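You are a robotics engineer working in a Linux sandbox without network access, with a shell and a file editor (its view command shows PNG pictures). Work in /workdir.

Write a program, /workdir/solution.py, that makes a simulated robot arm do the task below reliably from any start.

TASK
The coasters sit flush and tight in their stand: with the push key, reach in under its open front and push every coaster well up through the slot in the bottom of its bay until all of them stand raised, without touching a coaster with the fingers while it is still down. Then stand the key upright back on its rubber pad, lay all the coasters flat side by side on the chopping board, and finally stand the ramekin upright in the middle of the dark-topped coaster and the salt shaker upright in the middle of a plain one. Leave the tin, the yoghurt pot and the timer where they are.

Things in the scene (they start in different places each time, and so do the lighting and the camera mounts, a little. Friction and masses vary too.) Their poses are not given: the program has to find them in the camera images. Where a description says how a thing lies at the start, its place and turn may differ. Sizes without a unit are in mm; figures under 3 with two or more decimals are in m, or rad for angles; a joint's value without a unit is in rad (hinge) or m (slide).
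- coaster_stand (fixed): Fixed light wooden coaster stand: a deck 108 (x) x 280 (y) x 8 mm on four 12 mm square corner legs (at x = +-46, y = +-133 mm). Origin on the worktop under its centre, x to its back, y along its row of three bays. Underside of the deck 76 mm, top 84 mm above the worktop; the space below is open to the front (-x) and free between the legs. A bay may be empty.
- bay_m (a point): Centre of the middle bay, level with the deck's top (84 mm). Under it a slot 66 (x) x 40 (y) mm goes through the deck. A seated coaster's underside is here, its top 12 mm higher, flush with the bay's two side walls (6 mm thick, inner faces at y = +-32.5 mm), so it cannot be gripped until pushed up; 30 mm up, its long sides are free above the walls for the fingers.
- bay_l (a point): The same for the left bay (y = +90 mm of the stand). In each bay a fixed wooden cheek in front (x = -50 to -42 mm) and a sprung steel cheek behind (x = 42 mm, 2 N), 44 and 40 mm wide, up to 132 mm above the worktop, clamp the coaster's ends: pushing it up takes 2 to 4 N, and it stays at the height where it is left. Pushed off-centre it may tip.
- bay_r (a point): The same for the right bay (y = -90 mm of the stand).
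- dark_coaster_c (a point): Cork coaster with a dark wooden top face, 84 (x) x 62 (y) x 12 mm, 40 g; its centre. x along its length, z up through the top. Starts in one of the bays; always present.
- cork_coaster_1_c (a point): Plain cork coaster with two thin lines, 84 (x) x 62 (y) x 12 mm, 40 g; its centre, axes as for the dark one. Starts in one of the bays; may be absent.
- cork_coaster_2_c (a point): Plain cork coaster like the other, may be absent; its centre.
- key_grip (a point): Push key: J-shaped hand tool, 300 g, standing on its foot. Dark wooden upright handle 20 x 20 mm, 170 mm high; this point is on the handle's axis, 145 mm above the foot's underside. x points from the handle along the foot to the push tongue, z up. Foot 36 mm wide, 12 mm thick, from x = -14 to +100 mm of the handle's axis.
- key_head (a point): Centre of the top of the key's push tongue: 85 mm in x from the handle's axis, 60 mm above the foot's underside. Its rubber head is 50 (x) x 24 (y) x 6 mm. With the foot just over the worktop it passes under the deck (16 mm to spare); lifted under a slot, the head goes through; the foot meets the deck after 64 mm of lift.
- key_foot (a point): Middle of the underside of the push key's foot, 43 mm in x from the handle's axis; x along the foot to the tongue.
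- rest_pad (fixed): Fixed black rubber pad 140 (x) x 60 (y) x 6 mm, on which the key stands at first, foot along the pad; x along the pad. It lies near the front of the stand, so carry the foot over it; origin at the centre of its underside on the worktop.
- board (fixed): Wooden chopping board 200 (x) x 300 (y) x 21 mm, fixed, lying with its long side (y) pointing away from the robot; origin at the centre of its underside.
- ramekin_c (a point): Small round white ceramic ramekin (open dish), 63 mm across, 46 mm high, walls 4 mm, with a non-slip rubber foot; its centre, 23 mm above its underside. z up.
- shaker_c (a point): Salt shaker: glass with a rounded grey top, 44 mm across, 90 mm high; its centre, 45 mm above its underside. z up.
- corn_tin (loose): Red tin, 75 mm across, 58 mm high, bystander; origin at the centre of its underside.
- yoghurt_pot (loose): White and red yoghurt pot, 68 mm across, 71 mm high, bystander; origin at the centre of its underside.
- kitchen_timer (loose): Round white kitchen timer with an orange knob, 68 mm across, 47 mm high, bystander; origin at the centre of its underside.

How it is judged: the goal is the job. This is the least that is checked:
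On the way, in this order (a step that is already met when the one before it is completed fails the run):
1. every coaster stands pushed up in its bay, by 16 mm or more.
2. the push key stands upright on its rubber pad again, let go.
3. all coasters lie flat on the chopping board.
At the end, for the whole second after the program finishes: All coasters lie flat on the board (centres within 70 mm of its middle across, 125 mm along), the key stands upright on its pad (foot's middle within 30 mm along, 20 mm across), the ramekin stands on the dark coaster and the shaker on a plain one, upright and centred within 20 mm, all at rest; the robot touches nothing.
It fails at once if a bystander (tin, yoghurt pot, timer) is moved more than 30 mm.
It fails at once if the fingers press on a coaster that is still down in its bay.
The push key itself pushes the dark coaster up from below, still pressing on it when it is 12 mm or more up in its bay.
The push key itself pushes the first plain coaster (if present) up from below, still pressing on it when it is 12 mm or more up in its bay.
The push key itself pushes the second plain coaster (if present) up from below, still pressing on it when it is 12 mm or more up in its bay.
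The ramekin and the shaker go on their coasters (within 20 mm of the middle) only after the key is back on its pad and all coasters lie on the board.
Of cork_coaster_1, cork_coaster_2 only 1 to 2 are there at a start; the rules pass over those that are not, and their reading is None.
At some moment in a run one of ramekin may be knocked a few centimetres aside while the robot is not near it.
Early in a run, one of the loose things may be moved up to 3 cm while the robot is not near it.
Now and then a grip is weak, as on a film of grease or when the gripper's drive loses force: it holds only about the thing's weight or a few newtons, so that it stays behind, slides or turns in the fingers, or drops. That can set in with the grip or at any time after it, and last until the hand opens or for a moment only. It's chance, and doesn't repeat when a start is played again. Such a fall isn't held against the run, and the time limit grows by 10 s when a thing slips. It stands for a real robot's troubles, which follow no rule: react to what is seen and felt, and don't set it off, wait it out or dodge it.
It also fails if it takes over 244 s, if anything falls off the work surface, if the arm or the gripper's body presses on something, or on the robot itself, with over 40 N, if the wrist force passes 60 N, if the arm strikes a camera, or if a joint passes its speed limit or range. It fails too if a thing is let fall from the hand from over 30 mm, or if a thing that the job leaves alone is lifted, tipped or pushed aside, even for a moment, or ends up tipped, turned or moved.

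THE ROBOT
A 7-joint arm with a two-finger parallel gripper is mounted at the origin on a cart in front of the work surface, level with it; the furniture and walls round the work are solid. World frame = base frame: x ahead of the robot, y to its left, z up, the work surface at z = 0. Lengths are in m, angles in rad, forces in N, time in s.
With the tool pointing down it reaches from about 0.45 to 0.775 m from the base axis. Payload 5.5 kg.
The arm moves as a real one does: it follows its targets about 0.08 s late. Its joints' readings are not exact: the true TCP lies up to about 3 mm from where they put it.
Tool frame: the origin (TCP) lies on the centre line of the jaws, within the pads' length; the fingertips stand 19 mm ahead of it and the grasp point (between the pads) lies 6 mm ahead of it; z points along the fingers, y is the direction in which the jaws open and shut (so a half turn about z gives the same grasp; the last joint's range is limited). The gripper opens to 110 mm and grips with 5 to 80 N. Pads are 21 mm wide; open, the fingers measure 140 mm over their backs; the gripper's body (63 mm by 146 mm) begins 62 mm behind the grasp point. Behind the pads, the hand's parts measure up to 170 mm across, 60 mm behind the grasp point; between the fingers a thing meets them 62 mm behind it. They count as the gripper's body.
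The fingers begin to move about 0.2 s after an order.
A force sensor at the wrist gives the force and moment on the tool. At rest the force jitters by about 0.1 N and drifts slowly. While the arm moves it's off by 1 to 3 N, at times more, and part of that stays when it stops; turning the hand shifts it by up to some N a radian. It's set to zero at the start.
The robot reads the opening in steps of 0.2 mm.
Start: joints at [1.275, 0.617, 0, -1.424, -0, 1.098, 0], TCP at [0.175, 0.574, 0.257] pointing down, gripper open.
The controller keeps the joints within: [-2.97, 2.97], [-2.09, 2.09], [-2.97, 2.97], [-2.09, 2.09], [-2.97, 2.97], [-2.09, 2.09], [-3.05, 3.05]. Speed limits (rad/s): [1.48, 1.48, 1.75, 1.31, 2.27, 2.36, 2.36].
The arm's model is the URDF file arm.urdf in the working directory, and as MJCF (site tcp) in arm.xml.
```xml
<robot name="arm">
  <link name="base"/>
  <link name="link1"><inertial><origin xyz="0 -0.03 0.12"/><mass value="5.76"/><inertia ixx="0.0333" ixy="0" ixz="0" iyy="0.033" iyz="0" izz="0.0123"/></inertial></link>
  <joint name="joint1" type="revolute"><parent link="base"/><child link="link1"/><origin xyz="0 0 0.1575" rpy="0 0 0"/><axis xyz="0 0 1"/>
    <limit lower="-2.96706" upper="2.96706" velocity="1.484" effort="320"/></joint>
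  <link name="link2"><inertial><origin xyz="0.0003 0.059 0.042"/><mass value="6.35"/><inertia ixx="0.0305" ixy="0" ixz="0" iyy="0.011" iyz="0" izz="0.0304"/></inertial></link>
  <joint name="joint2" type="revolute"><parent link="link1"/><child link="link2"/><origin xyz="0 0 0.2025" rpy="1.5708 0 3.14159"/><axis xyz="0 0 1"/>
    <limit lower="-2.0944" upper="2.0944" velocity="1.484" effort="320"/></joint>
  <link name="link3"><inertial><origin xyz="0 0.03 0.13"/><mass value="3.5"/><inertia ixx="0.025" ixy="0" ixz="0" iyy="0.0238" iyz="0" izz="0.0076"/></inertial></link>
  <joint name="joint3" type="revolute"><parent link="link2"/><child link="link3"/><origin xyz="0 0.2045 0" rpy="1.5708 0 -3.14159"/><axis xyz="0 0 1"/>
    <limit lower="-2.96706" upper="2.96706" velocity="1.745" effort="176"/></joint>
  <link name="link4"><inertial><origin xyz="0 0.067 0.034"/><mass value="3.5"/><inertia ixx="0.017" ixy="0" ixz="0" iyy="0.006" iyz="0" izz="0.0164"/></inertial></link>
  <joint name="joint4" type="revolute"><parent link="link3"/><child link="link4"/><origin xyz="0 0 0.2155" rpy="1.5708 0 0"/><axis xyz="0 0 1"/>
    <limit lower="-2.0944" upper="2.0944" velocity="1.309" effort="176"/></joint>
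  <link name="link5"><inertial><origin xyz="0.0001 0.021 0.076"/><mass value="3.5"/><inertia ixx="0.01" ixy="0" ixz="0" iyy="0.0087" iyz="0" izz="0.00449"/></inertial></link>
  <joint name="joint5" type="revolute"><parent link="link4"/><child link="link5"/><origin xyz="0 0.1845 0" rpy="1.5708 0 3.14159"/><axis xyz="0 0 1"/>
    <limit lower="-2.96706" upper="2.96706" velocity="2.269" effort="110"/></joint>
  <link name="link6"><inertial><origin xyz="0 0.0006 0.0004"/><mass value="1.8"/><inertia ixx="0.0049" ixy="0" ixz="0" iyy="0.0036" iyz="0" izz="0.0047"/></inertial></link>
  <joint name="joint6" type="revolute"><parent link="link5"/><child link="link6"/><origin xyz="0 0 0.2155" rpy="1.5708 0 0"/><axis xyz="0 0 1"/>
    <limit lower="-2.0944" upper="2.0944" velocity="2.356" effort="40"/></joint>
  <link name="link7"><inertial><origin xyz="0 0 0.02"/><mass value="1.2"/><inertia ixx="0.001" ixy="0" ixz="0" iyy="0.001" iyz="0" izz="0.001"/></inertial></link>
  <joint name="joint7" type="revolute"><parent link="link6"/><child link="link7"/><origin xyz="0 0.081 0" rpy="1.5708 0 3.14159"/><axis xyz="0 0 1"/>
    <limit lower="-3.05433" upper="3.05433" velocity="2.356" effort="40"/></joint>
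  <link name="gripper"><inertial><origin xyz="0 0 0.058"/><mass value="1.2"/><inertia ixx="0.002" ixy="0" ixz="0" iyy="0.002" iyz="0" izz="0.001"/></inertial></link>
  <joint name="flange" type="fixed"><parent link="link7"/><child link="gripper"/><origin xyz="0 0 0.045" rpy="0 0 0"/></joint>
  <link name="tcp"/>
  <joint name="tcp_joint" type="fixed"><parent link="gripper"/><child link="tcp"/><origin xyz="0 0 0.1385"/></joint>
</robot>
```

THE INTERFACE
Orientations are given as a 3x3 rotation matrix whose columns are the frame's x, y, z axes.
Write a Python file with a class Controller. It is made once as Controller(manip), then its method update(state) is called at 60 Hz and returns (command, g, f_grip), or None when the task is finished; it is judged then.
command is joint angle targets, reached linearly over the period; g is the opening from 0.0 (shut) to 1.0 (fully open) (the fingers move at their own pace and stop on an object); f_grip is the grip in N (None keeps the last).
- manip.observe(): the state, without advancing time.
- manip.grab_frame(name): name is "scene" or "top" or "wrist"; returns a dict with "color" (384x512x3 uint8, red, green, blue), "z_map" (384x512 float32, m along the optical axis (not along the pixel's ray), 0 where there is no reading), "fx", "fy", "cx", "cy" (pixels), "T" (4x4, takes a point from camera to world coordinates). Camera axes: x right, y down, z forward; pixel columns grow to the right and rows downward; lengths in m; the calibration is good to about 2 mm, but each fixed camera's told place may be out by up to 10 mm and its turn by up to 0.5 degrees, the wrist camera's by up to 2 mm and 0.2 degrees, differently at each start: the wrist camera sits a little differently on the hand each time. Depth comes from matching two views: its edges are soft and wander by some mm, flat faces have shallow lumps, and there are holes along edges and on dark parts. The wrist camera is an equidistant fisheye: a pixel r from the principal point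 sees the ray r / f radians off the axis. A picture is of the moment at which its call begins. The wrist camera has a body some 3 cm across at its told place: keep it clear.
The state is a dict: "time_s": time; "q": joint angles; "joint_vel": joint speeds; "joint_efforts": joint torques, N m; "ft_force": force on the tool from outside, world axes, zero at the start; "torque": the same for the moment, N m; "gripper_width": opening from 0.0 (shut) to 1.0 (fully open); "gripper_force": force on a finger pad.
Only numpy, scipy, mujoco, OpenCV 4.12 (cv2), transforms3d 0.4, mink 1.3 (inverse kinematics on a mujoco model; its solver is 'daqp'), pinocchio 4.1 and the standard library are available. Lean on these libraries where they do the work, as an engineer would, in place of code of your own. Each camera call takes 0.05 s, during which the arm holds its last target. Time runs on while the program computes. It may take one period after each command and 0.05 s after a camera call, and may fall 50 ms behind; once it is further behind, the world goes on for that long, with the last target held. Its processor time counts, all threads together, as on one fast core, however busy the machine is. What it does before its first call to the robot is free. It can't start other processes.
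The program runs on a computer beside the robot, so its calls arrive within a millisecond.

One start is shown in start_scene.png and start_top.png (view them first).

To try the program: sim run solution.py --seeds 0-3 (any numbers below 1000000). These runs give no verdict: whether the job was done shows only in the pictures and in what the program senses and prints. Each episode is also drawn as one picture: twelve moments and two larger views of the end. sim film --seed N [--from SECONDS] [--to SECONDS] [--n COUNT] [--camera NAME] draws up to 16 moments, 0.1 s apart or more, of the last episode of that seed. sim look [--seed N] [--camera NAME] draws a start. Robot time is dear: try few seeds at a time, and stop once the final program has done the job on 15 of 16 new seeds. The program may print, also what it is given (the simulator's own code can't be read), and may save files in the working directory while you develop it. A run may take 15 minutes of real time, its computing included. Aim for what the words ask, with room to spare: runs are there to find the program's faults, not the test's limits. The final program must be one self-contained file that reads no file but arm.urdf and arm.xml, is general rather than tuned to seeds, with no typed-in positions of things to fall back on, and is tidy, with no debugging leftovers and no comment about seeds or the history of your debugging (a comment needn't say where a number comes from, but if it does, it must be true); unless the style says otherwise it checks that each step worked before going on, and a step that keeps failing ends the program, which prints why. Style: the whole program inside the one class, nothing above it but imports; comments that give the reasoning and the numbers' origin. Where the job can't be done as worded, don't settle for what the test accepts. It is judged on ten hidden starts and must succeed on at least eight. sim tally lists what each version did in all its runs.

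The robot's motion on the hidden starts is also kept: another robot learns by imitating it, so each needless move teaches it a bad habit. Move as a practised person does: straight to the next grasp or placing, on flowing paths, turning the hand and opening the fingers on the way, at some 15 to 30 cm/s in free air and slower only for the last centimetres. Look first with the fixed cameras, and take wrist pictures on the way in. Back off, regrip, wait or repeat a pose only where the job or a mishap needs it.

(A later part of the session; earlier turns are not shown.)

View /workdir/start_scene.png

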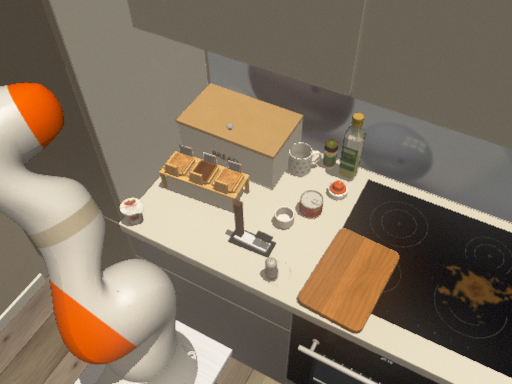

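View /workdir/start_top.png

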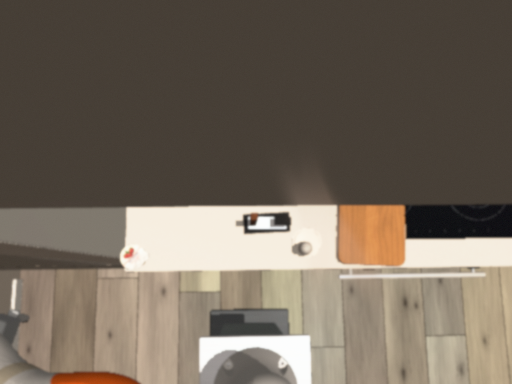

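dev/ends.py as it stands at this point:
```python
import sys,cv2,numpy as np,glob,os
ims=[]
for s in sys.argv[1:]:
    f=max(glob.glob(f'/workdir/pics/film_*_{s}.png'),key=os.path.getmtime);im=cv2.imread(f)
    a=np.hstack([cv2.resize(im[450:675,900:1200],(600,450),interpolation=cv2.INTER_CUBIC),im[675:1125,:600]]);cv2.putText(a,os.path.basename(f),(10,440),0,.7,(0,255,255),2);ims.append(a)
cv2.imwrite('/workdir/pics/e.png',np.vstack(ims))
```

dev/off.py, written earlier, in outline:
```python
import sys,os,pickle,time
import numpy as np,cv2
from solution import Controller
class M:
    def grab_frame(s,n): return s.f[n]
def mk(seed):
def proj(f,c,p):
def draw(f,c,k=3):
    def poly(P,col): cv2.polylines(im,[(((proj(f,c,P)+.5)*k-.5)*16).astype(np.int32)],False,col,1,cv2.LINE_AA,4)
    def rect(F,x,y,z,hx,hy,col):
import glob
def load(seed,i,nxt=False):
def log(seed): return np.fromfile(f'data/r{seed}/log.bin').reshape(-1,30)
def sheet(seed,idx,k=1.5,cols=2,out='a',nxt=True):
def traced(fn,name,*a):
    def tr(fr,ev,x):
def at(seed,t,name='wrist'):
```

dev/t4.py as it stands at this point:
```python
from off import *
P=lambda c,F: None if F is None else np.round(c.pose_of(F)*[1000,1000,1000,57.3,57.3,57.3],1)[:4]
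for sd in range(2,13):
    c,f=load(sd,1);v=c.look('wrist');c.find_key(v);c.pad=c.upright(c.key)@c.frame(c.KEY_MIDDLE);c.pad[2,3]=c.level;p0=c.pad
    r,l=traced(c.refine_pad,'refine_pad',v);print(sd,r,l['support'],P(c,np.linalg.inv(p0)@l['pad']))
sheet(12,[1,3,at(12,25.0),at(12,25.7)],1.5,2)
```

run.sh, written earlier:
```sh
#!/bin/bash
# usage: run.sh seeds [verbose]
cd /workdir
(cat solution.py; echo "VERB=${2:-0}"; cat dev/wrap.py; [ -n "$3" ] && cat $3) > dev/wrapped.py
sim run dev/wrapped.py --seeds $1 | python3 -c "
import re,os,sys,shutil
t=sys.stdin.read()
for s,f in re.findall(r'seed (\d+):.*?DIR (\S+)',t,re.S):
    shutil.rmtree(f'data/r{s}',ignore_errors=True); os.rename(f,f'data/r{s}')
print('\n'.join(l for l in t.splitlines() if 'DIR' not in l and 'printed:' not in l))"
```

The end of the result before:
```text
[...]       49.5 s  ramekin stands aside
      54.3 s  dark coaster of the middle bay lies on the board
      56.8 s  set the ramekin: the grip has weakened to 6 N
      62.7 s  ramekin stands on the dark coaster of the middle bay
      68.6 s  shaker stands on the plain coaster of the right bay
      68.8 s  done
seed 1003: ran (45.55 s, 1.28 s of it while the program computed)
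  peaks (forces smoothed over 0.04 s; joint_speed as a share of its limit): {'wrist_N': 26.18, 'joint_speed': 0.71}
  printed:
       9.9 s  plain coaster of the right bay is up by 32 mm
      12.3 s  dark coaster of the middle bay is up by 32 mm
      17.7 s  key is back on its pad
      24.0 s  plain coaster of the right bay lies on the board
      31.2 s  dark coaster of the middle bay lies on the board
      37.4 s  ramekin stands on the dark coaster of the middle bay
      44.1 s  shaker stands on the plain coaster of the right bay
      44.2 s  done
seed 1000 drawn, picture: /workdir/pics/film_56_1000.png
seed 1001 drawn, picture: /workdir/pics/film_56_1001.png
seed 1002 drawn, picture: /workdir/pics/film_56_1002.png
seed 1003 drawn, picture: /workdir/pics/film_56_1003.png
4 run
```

```bash
cd /workdir && python3 dev/ends.py 1000 1001 1002 1003; sim film --seed 1000 --from 11 --to 20 --n 16 --camera wrist; dev/run.sh 1000,1003 1 | grep -v -E "coaster (True|False)|ramekin True|shaker True"
```

View /workdir/pics/e.png

```text
picture: /workdir/pics/part_6_1000.png
seed 1000: ran (64.23 s, 0.84 s of it while the program computed)
  peaks (forces smoothed over 0.04 s; joint_speed as a share of its limit): {'wrist_N': 43.72, 'joint_speed': 0.84}
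       0.0 s     stand [465.2 209.2   0.   -3.4] False 0 0
       3.8 s     key True [452.3 -18.5   6.2 -88.4  -0.1  -0.5] pad [450.3 -58.7   0.  -89.2]
       3.8 s     stand [471.8 208.8  -0.3  -2. ] True 0 0
       5.2 s     inhand [119.1  -0.  -20.3   0.  -38.1   0. ]
       5.5 s     inhand [119.1  -0.  -20.5   0.  -38.1   0. ]
       7.6 s     stand [474.  207.3  -1.   -2.4] True 0 0
       7.6 s     inhand [119.6  -0.  -21.3   0.  -37.9   0. ]
       8.6 s     inhand [119.   -0.  -20.8   0.  -37.9   0. ]
       8.6 s  plain coaster of the right bay is up by 32 mm
       9.9 s     stand [474.9 207.3  -1.2  -2.5] True 0 0
       9.9 s     inhand [119.3  -0.  -20.8   0.  -38.    0. ]
      10.9 s     inhand [119.2  -0.  -21.    0.  -37.9   0. ]
      10.9 s  plain coaster of the middle bay is up by 32 mm
      12.1 s     stand [476.4 209.5  -1.2  -2.5] True 0 0
      12.1 s     inhand [119.2  -0.  -20.5   0.  -38.1   0. ]
      13.2 s     inhand [115.5   0.  -16.3   0.  -37.9   0. ]
      13.2 s  key: it has slipped by 5 mm
      13.2 s     inhand [114.9   0.  -15.6   0.  -37.9   0. ]
      14.3 s     key True [395.  299.4   1.4  -3.   -0.2  -1.6] pad [463.2 -63.9  -0.3 -87.1]
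      15.1 s     inhand [119.1  -0.  -20.3   0.  -38.3   0. ]
      15.4 s     inhand [119.5   0.  -21.2   0.  -38.1   0. ]
      15.7 s     stand [476.4 209.1  -1.2  -2.5] True 0 0
      15.7 s     inhand [119.2  -0.  -20.9   0.  -38.1   0. ]
      16.7 s     inhand [116.4  -0.  -17.2   0.  -38.1   0. ]
      16.7 s  key: it has slipped by 4 mm
      16.7 s     inhand [117.2  -0.  -18.2   0.  -38.1   0. ]
      17.8 s     key True [395.3 303.5   0.8  -2.5  -0.1   1.3] pad [463.2 -63.9  -0.3 -87.1]
      18.5 s     inhand [119.3  -0.  -20.1   0.  -38.4   0. ]
      18.7 s  key: the grip has weakened to 18 N
      19.0 s     inhand [122.1   0.  -24.2   0.  -38.3   0. ]
      19.7 s     key True [395.8 305.8   1.5  -2.9  -0.1   2. ] pad [463.2 -63.9  -0.3 -87.1]
      20.5 s     inhand [119.6  -0.  -20.9   0.  -38.2   0. ]
      20.8 s     inhand [119.5  -0.  -21.    0.  -38.1   0. ]
      21.0 s     stand [476.4 209.   -1.2  -2.5] True 0 0
      21.0 s     inhand [119.5   0.  -21.6   0.  -37.9   0. ]
      22.0 s     inhand [117.8  -0.  -19.3   0.  -38.    0. ]
      22.0 s  dark coaster of the left bay is up by 33 mm
      25.3 s     inhand [119.3  -0.  -21.    0.  -38.1   0. ]
      26.5 s     key True [458.  -20.7   6.2 -86.2  -0.1   0.3] pad [463.2 -63.9  -0.3 -87.1]
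      26.5 s  key is back on its pad
      28.2 s     stand [474.3 206.4  -0.7  -2.7] True 0 0
      33.3 s  plain coaster of the right bay lies on the board
      35.9 s     stand [475.7 205.4  -0.5  -2.7] True 0 0
      41.1 s  plain coaster of the middle bay lies on the board
      44.0 s     stand [477.1 206.8  -0.3  -2.7] True 0 0
      49.5 s  dark coaster of the left bay lies on the board
      57.0 s  ramekin stands on the dark coaster of the left bay
      62.7 s  shaker stands on the plain coaster of the right bay
      62.9 s  done
seed 1003: ran (45.69 s, 1.38 s of it while the program computed)
  peaks (forces smoothed over 0.04 s; joint_speed as a share of its limit): {'wrist_N': 5.28, 'joint_speed': 0.69}
       0.0 s     stand [445.3 133.4   0.   -5.9] False 0 0
       4.3 s     key True [516.3 -65.2   7.1 -89.8  -0.    0.7] pad [ 518.5 -107.5    0.   -88.8]
       4.3 s     stand [448.1 127.3   1.5  -4.4] True 0 0
       5.7 s     inhand [119.    0.  -20.6   0.  -38.    0. ]
       6.1 s     inhand [119.    0.  -20.8   0.  -37.8   0. ]
       9.2 s     stand [448.2 129.3   1.6  -4.3] True 0 0
       9.2 s     inhand [119.2   0.  -21.5   0.  -37.7   0. ]
      10.2 s     inhand [119.2   0.  -21.5   0.  -37.7   0. ]
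      10.2 s  plain coaster of the right bay is up by 31 mm
      11.5 s     stand [447.8 129.3  -0.4  -4.1] True 0 0
      11.5 s     inhand [119.3   0.  -21.8   0.  -37.7   0. ]
      12.5 s     inhand [119.5   0.  -21.9   0.  -37.7   0. ]
      12.5 s  dark coaster of the middle bay is up by 32 mm
      16.6 s     inhand [118.9   0.  -20.9   0.  -37.8   0. ]
      17.8 s     key True [524.5 -69.5   7.2 -88.8  -0.1   0.6] pad [ 526.2 -112.4    1.5  -88.2]
      17.8 s  key is back on its pad
      19.5 s     stand [446.5 127.3  -0.3  -4.4] True 0 0
      24.2 s  plain coaster of the right bay lies on the board
      26.4 s     stand [448.1 127.2  -0.3  -4.4] True 0 0
      31.4 s  dark coaster of the middle bay lies on the board
      37.6 s  ramekin stands on the dark coaster of the middle bay
      44.2 s  shaker stands on the plain coaster of the right bay
      44.4 s  done
seed 1000 drawn, picture: /workdir/pics/film_58_1000.png
seed 1003 drawn, picture: /workdir/pics/film_58_1003.png
2 run
```

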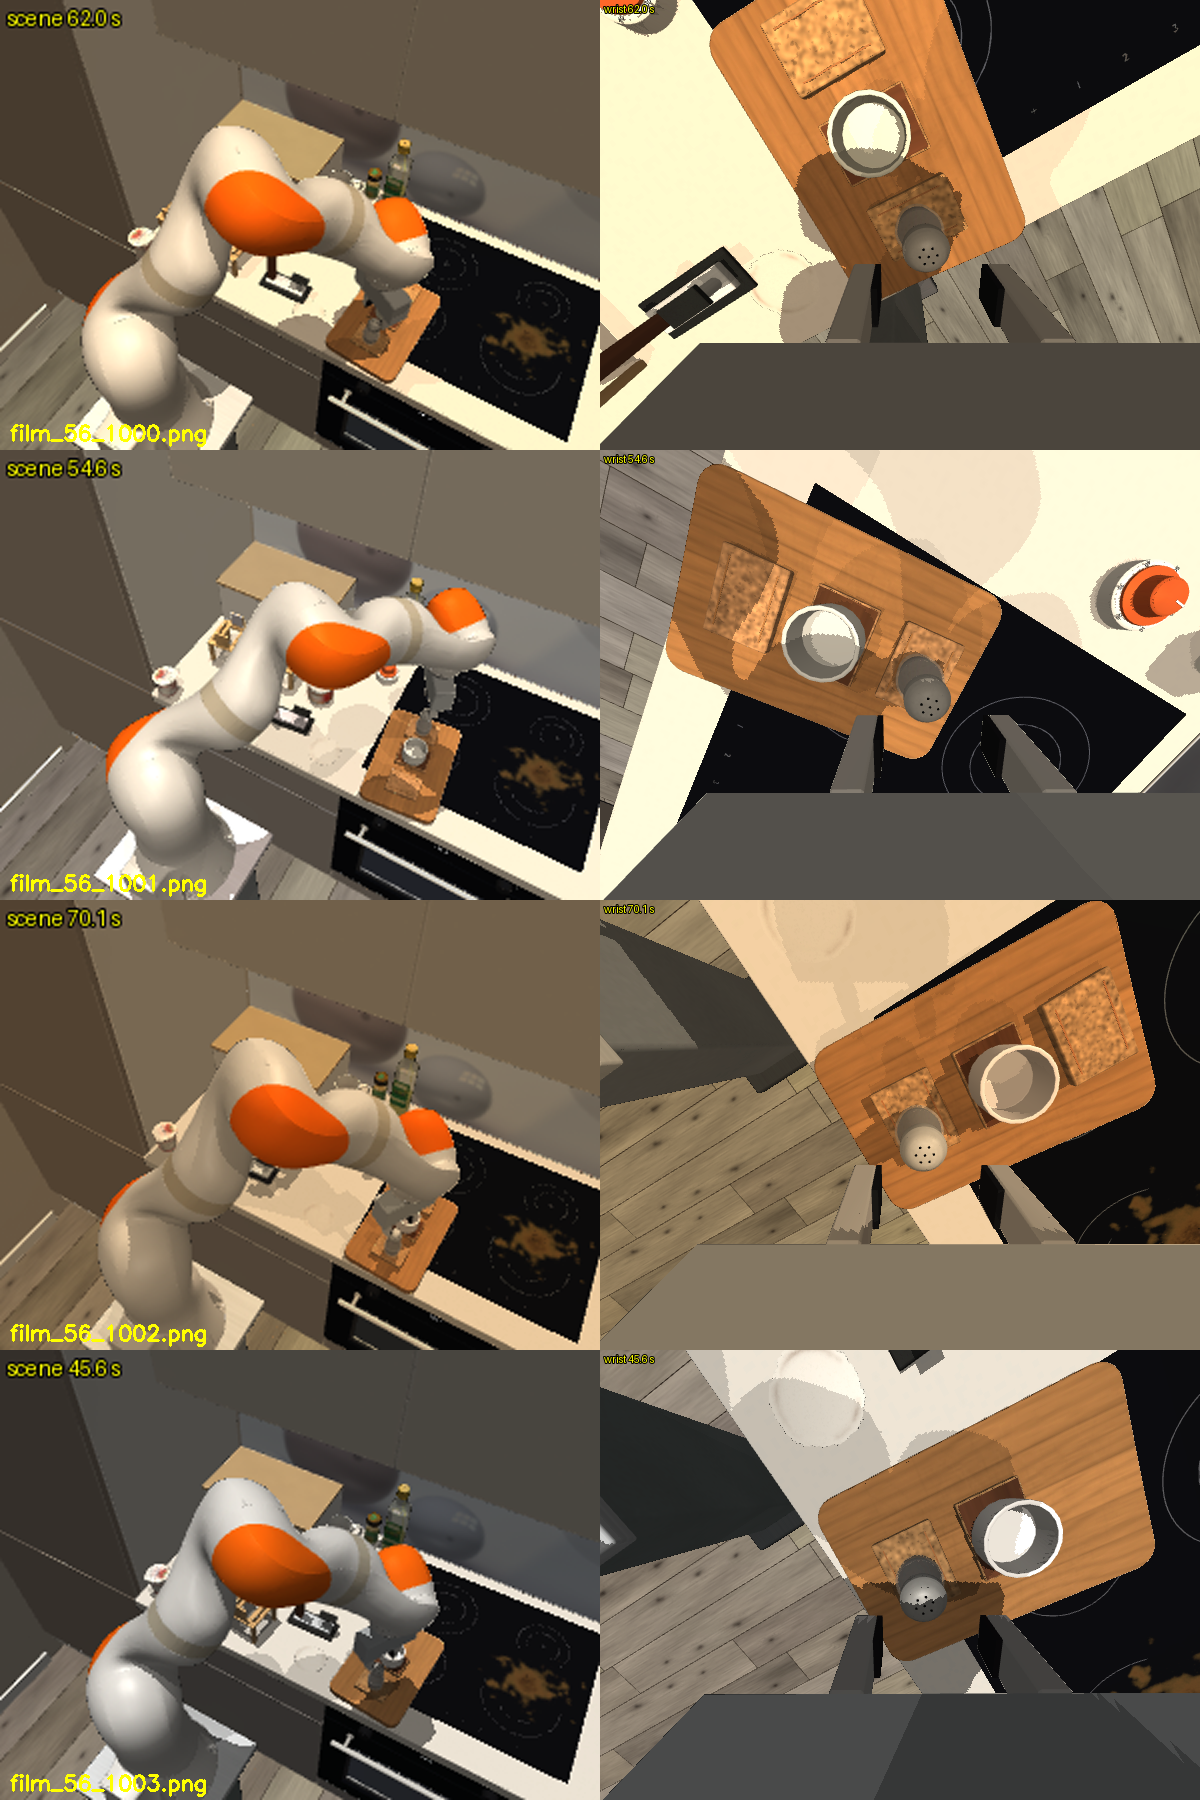

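```bash
cd /workdir && cat > dev/t4.py <<'E'
from off import *
L=log(1000)
for r in L[(L[:,0]>12.0)&(L[:,0]<14.5)][::4]: print(np.round(np.r_[r[0],r[1:4]*1000,r[4:7]*57.3,r[21:24],r[27:30]],1))
F=np.linalg.norm(L[:,21:24],axis=1);print(np.round(L[F>10,0],2))
ims=[]
for t in (10.9,13.15):
    i=at(1000,t);c,f=load(1000,i);v=c.look('wrist');g=c.key_in_hand
    p=c.inside(v.hand@g,c.key_points(v));p=p[np.all(np.abs(p-[.048,0,.085])<[.09,.045,.11],axis=1)]
    im=np.full((768,1024,3),255,np.uint8)
    for b in c.KEY_BOXES:
        cv2.rectangle(im,(int(150+(b[0]-b[3])*3500),int(740-(b[2]-b[5])*3500)),(int(150+(b[0]+b[3])*3500),int(740-(b[2]+b[5])*3500)),(0,0,255))
        cv2.rectangle(im,(int(800+(b[1]-b[4])*3500),int(740-(b[2]-b[5])*3500)),(int(800+(b[1]+b[4])*3500),int(740-(b[2]+b[5])*3500)),(0,0,255))
    for q in p:
        cv2.circle(im,(int(150+q[0]*3500),int(740-q[2]*3500)),1,(0,0,0),-1);cv2.circle(im,(int(800+q[1]*3500),int(740-q[2]*3500)),1,(0,0,0),-1)
    c.key=v.hand@g
    ims.append(np.hstack([draw(f,c,2),im]))
cv2.imwrite('pics/a.png',np.vstack(ims))
E
cd dev && python3 t4.py
```

View /workdir/pics/a.png

```text
[ 12.  396.7 277.  159.2  -2.5  38.1   2.3   0.4  -0.8  -2.4  19.8  29.9   0. ]
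[ 12.1 397.1 285.7 159.2  -2.5  38.1   2.6   0.1  -0.4  -3.7  19.8  29.9   0. ]
[ 12.1 397.4 291.7 159.2  -2.5  38.1   2.8  -0.6   0.1  -2.4  19.8  29.9   0. ]
[ 12.3 397.6 295.1 159.2  -2.5  38.1   3.   -0.3  -2.5  -3.1  19.8  29.9   0. ]
[ 12.3 398.  296.6 159.5  -2.5  38.1   3.    0.3   0.2  -3.3  19.8  29.9   0. ]
[ 12.4 398.4 297.2 160.5  -2.5  38.1   3.   -0.1  -0.   -3.3  19.8  29.9   0. ]
[ 12.5 398.8 297.8 162.4  -2.5  38.1   3.   -0.1  -0.9  -3.9  19.8  29.9   0. ]
[ 12.5 399.  298.2 165.5  -2.5  38.1   3.    0.1  -0.9  -4.2  19.8  29.9   0. ]
[ 12.6 399.1 298.3 169.8  -2.5  38.1   3.    0.5  -0.5  -3.5  19.8  29.9   0. ]
[ 12.7 399.1 298.3 174.8  -2.5  38.1   3.    0.1  -0.5  -3.9  19.8  29.9   0. ]
[ 12.7 399.1 298.3 180.4  -2.5  38.1   3.    0.2  -0.1  -4.7  19.8  29.9   0. ]
[ 12.8 399.1 298.3 186.2  -2.5  38.1   3.    0.2  -1.2  -6.1  19.8  29.9   0. ]
[ 12.9 399.1 298.3 192.   -2.5  38.1   3.   -0.3  -1.6  -5.3  19.8  29.9   0. ]
[ 12.9 399.1 298.3 197.3  -2.5  38.1   3.    0.1  -1.4  -5.8  19.8  30.    0. ]
[ 13.  399.1 298.3 201.4  -2.5  38.1   3.    0.7  -1.4  -5.7  19.8  30.    0. ]
[ 13.1 399.1 298.3 203.9  -2.5  38.1   3.    0.4  -1.3  -4.8  19.8  30.    0. ]
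[ 13.1 399.1 298.3 205.   -2.5  38.1   3.   -0.5  -0.9  -4.7  19.8  30.    0. ]
[ 13.3 399.1 298.3 205.1  -2.5  38.1   3.   -0.   -0.8  -5.6  19.8  29.9   0. ]
[ 13.4 399.1 298.3 204.   -2.5  38.1   3.   -0.5  -0.9  -4.3  19.8  29.9   0. ]
[ 13.4 399.1 298.3 201.1  -2.5  38.1   3.    0.3  -0.7  -2.7  19.8  29.9   0. ]
[ 13.5 399.  298.3 196.   -2.5  38.1   3.    0.   -0.6  -1.8  19.8  29.9   0. ]
[ 13.6 398.9 298.3 189.2  -2.5  38.1   3.    0.    0.5  -2.6  19.8  29.9   0. ]
[ 13.6 398.8 298.3 181.3  -2.5  38.    3.   -0.7  -0.2  -2.2  19.8  29.9   0. ]
[ 13.7 398.7 298.3 173.4  -2.5  38.    3.    0.3   0.1  -3.   19.8  29.9   0. ]
[ 13.8 398.7 298.3 165.8  -2.5  37.9   3.    0.7   0.   -3.   19.8  29.9   0. ]
[ 13.8 398.6 298.3 159.   -2.5  37.9   3.   -0.3  -0.1  -2.5  19.8  29.9   0. ]
[ 13.9 398.5 298.3 153.6  -2.5  37.9   3.   -0.4  -0.4  -3.4  19.8  29.9   0. ]
[ 14.  398.5 298.3 149.4  -2.5  37.9   3.   -0.6   0.   -4.1  19.8  29.9   0. ]
[ 14.  398.5 298.3 146.5  -2.5  37.9   3.    0.7  -0.3  -2.8  19.8  29.9   0. ]
[ 14.1 398.5 298.3 149.5  -2.5  37.9   3.   -0.4   3.2  42.3  19.8  30.   55. ]
[ 14.2 398.5 298.3 149.6  -2.5  37.9   3.   -2.3   1.6  16.8  19.8  30.   55. ]
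[ 14.2 398.5 298.3 149.7  -2.5  37.9   3.   -2.2   2.1  13.6  19.8  30.   55. ]
[ 14.3 398.5 298.3 149.8  -2.5  37.9   3.    0.1  -0.9  -0.6  28.8   0.   55. ]
[ 14.4 398.5 298.  150.   -2.5  37.9   3.    0.1  -0.1  -0.3  52.4   0.   55. ]
[ 14.5 398.5 297.1 150.1  -2.6  37.9   3.   -0.3  -0.   -0.2  54.3   0.   55. ]
[14.04 14.06 14.08 14.09 14.11 14.12 14.14 14.16 14.18 14.19 14.21 14.22 14.24 17.59 17.61 17.62 17.64 17.66 17.68 17.69 17.71 17.73 48.72 48.74]
```

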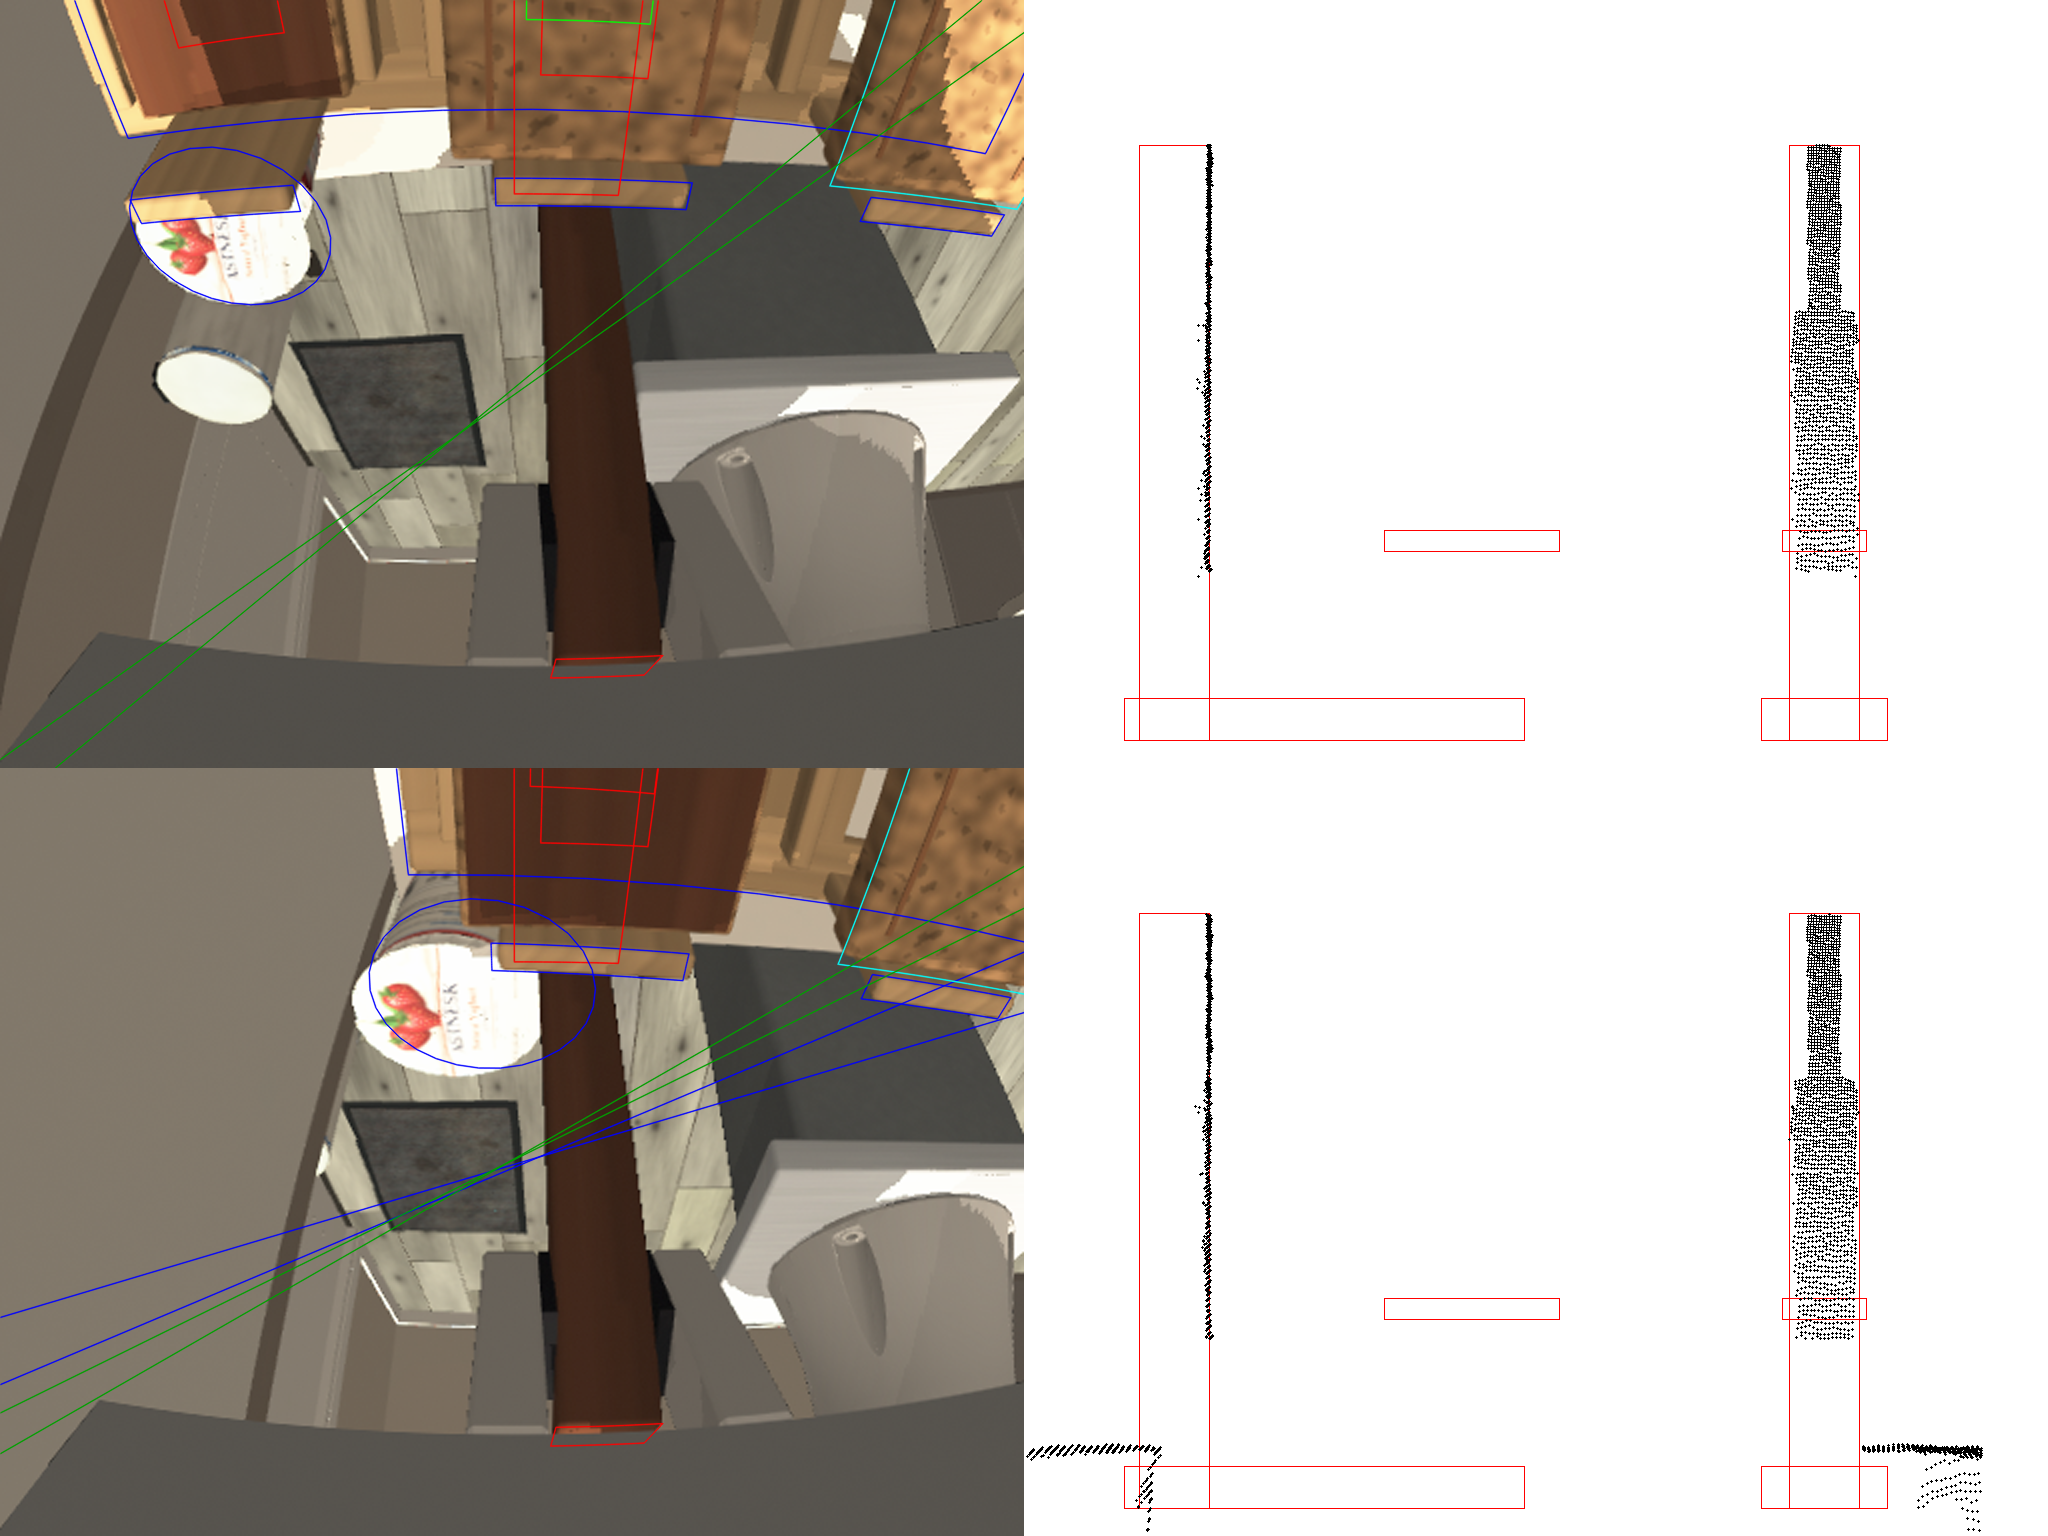

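```bash
cd /workdir && cat > dev/t4.py <<'E'
from off import *
from scipy.optimize import least_squares
n=len(glob.glob('data/r1000/f*'))
for i in range(1,n):
    c,f=load(1000,i)
    if f['name']!='wrist': continue
    pot=max((t for t in c.things.values() if t.kind=='pot'),key=lambda t:t.frame[1,3])
    v=c.look('wrist');p=v.points;d=np.linalg.norm(p[:,:2]-pot.frame[:2,3],axis=1)
    m=(d<.055)&(p[:,2]>.064)&(p[:,2]<.077)&(p[:,1]<c.wall-.004)&(v.rgb[:,0]>120)&~c.on_stand(p)
    if m.sum()<80: continue
    (x,y),r=cv2.minEnclosingCircle(p[m,:2].astype(np.float32))
    k=c.inside(v.hand@c.key_in_hand,np.array([x,y,.07])) if c.key_in_hand is not None else None
    print(i,round(f['st']['time_s'],1),m.sum(),np.round([x*1e3,y*1e3,r*1e3,np.median(p[m,2])*1e3],1),np.round(pot.frame[:2,3]*1e3),round(c.wall,3),None if k is None else np.round(k*1e3))
for sd in range(24):
    c,m=mk(sd);c.survey();g=c.key_grasp(0);out=[]
    for co in c.coasters:
        K=c.stand@c.frame(-.085,co.bay,0)
        out.append(min((round(1e3*(np.linalg.norm(np.maximum(np.abs(c.inside(K,t.frame[:3,3])[:2]-[.043,0])-[.057,.018],0))-t.radius)),t.name) for t in c.things.values()))
    print(sd,min(out))
E
cd dev && python3 t4.py
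```

```text
1 3.8 115 [371.7 340.5  36.5  68.7] [359. 341.] 0.382 None
5 7.6 245 [362.9 329.7  35.9  71.8] [372. 336.] 0.377 [-15. 206.  59.]
6 8.6 555 [363.8 335.3  38.4  71.5] [372. 336.] 0.377 [-31. 213.  15.]
7 9.9 296 [366.5 331.7  34.7  71.1] [372. 336.] 0.377 [-28. 133.  60.]
8 10.9 619 [368.  336.2  36.8  71.2] [372. 336.] 0.377 [-27. 124.  16.]
9 12.1 678 [368.3 342.7  34.4  71.1] [372. 336.] 0.377 [-27.  55.  58.]
10 13.2 1036 [360.1 347.5  35.4  72.3] [372. 336.] 0.377 [-37.  40.  13.]
11 13.2 1023 [360.3 347.   35.2  72.4] [372. 336.] 0.377 None
12 14.3 679 [361.6 349.2  33.1  71.3] [372. 336.] 0.377 None
14 15.1 487 [360.4 351.7  34.   71.2] [372. 336.] 0.377 None
15 15.4 528 [360.8 350.7  33.8  71.3] [372. 336.] 0.377 [-37.  53.  64.]
16 15.7 697 [359.6 348.   35.4  71.2] [372. 336.] 0.377 [-38.  46.  59.]
17 16.7 1027 [358.9 347.1  34.7  70.9] [372. 336.] 0.377 [-39.  40.  13.]
18 16.7 1023 [358.4 348.2  34.9  70.7] [372. 336.] 0.377 None
19 17.8 662 [357.6 349.6  34.8  71.2] [372. 336.] 0.377 None
21 18.5 589 [356.5 352.7  36.   71.2] [372. 336.] 0.377 None
22 19.0 679 [359.4 349.1  33.4  71.3] [372. 336.] 0.377 None
23 19.7 642 [358.  350.5  34.3  71.2] [372. 336.] 0.377 None
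25 20.5 634 [358.9 347.4  34.5  71.3] [372. 336.] 0.377 None
26 20.8 667 [360.2 346.4  34.2  71.3] [372. 336.] 0.377 [-38.  42.  65.]
27 21.0 748 [359.1 348.9  33.6  71.2] [372. 336.] 0.377 [-39.  44.  59.]
28 22.0 1056 [359.7 345.9  34.4  70.8] [372. 336.] 0.377 [-38.  39.  13.]
31 28.2 224 [365.7 341.3  31.5  69.3] [372. 336.] 0.377 None
35 35.9 409 [365.5 342.2  32.9  69.7] [372. 336.] 0.377 None
38 44.0 437 [364.7 342.9  32.7  69.6] [372. 336.] 0.377 None
0 (-1, 'pot 1')
1 (109, 'shaker')
2 (61, 'pot 2')
3 (75, 'pot 1')
4 (85, 'pot 2')
5 (57, 'pot 2')
6 (139, 'pot 1')
7 (53, 'pot 1')
8 (69, 'pot 2')
9 (40, 'shaker')
10 (120, 'pot 2')
11 (85, 'shaker')
12 (109, 'pot 2')
13 (67, 'pot 2')
14 (97, 'pot 2')
15 (53, 'ramekin')
16 (71, 'pot 1')
17 (66, 'ramekin')
18 (79, 'ramekin')
19 (97, 'shaker')
20 (73, 'shaker')
21 (64, 'ramekin')
22 (61, 'ramekin')
23 (103, 'ramekin')
```

```bash
cd /workdir && cat > dev/t4.py <<'E'
from off import *
ims=[]
for sd in (1000,0):
  n=len(glob.glob(f'data/r{sd}/f*'));row=[]
  c1,_=load(sd,2);pot=max((t for t in c1.things.values() if t.kind=='pot'),key=lambda t:t.frame[1,3])
  for i in range(0,n):
    c,f=load(sd,i)
    if f['name']!='scene': continue
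    u,v=proj(f,c1,pot.frame[:3,3]+[0,0,.04])[0].astype(int)
    a=cv2.resize(f['color'][v-25:v+25,u-25:u+25,::-1],None,fx=5,fy=5,interpolation=cv2.INTER_CUBIC)
    cv2.line(a,(125,0),(125,250),(0,255,0));cv2.line(a,(0,100),(250,100),(0,255,0));cv2.putText(a,f"{sd} {f['st']['time_s']:.1f}",(3,15),0,.5,(0,255,255));row.append(a)
  row=row[:2]+row[-5:];row+=[row[0]*0]*(7-len(row));ims.append(np.hstack(row))
cv2.imwrite('pics/a.png',np.vstack(ims))
E
cd dev && python3 t4.py
```

View /workdir/pics/a.png

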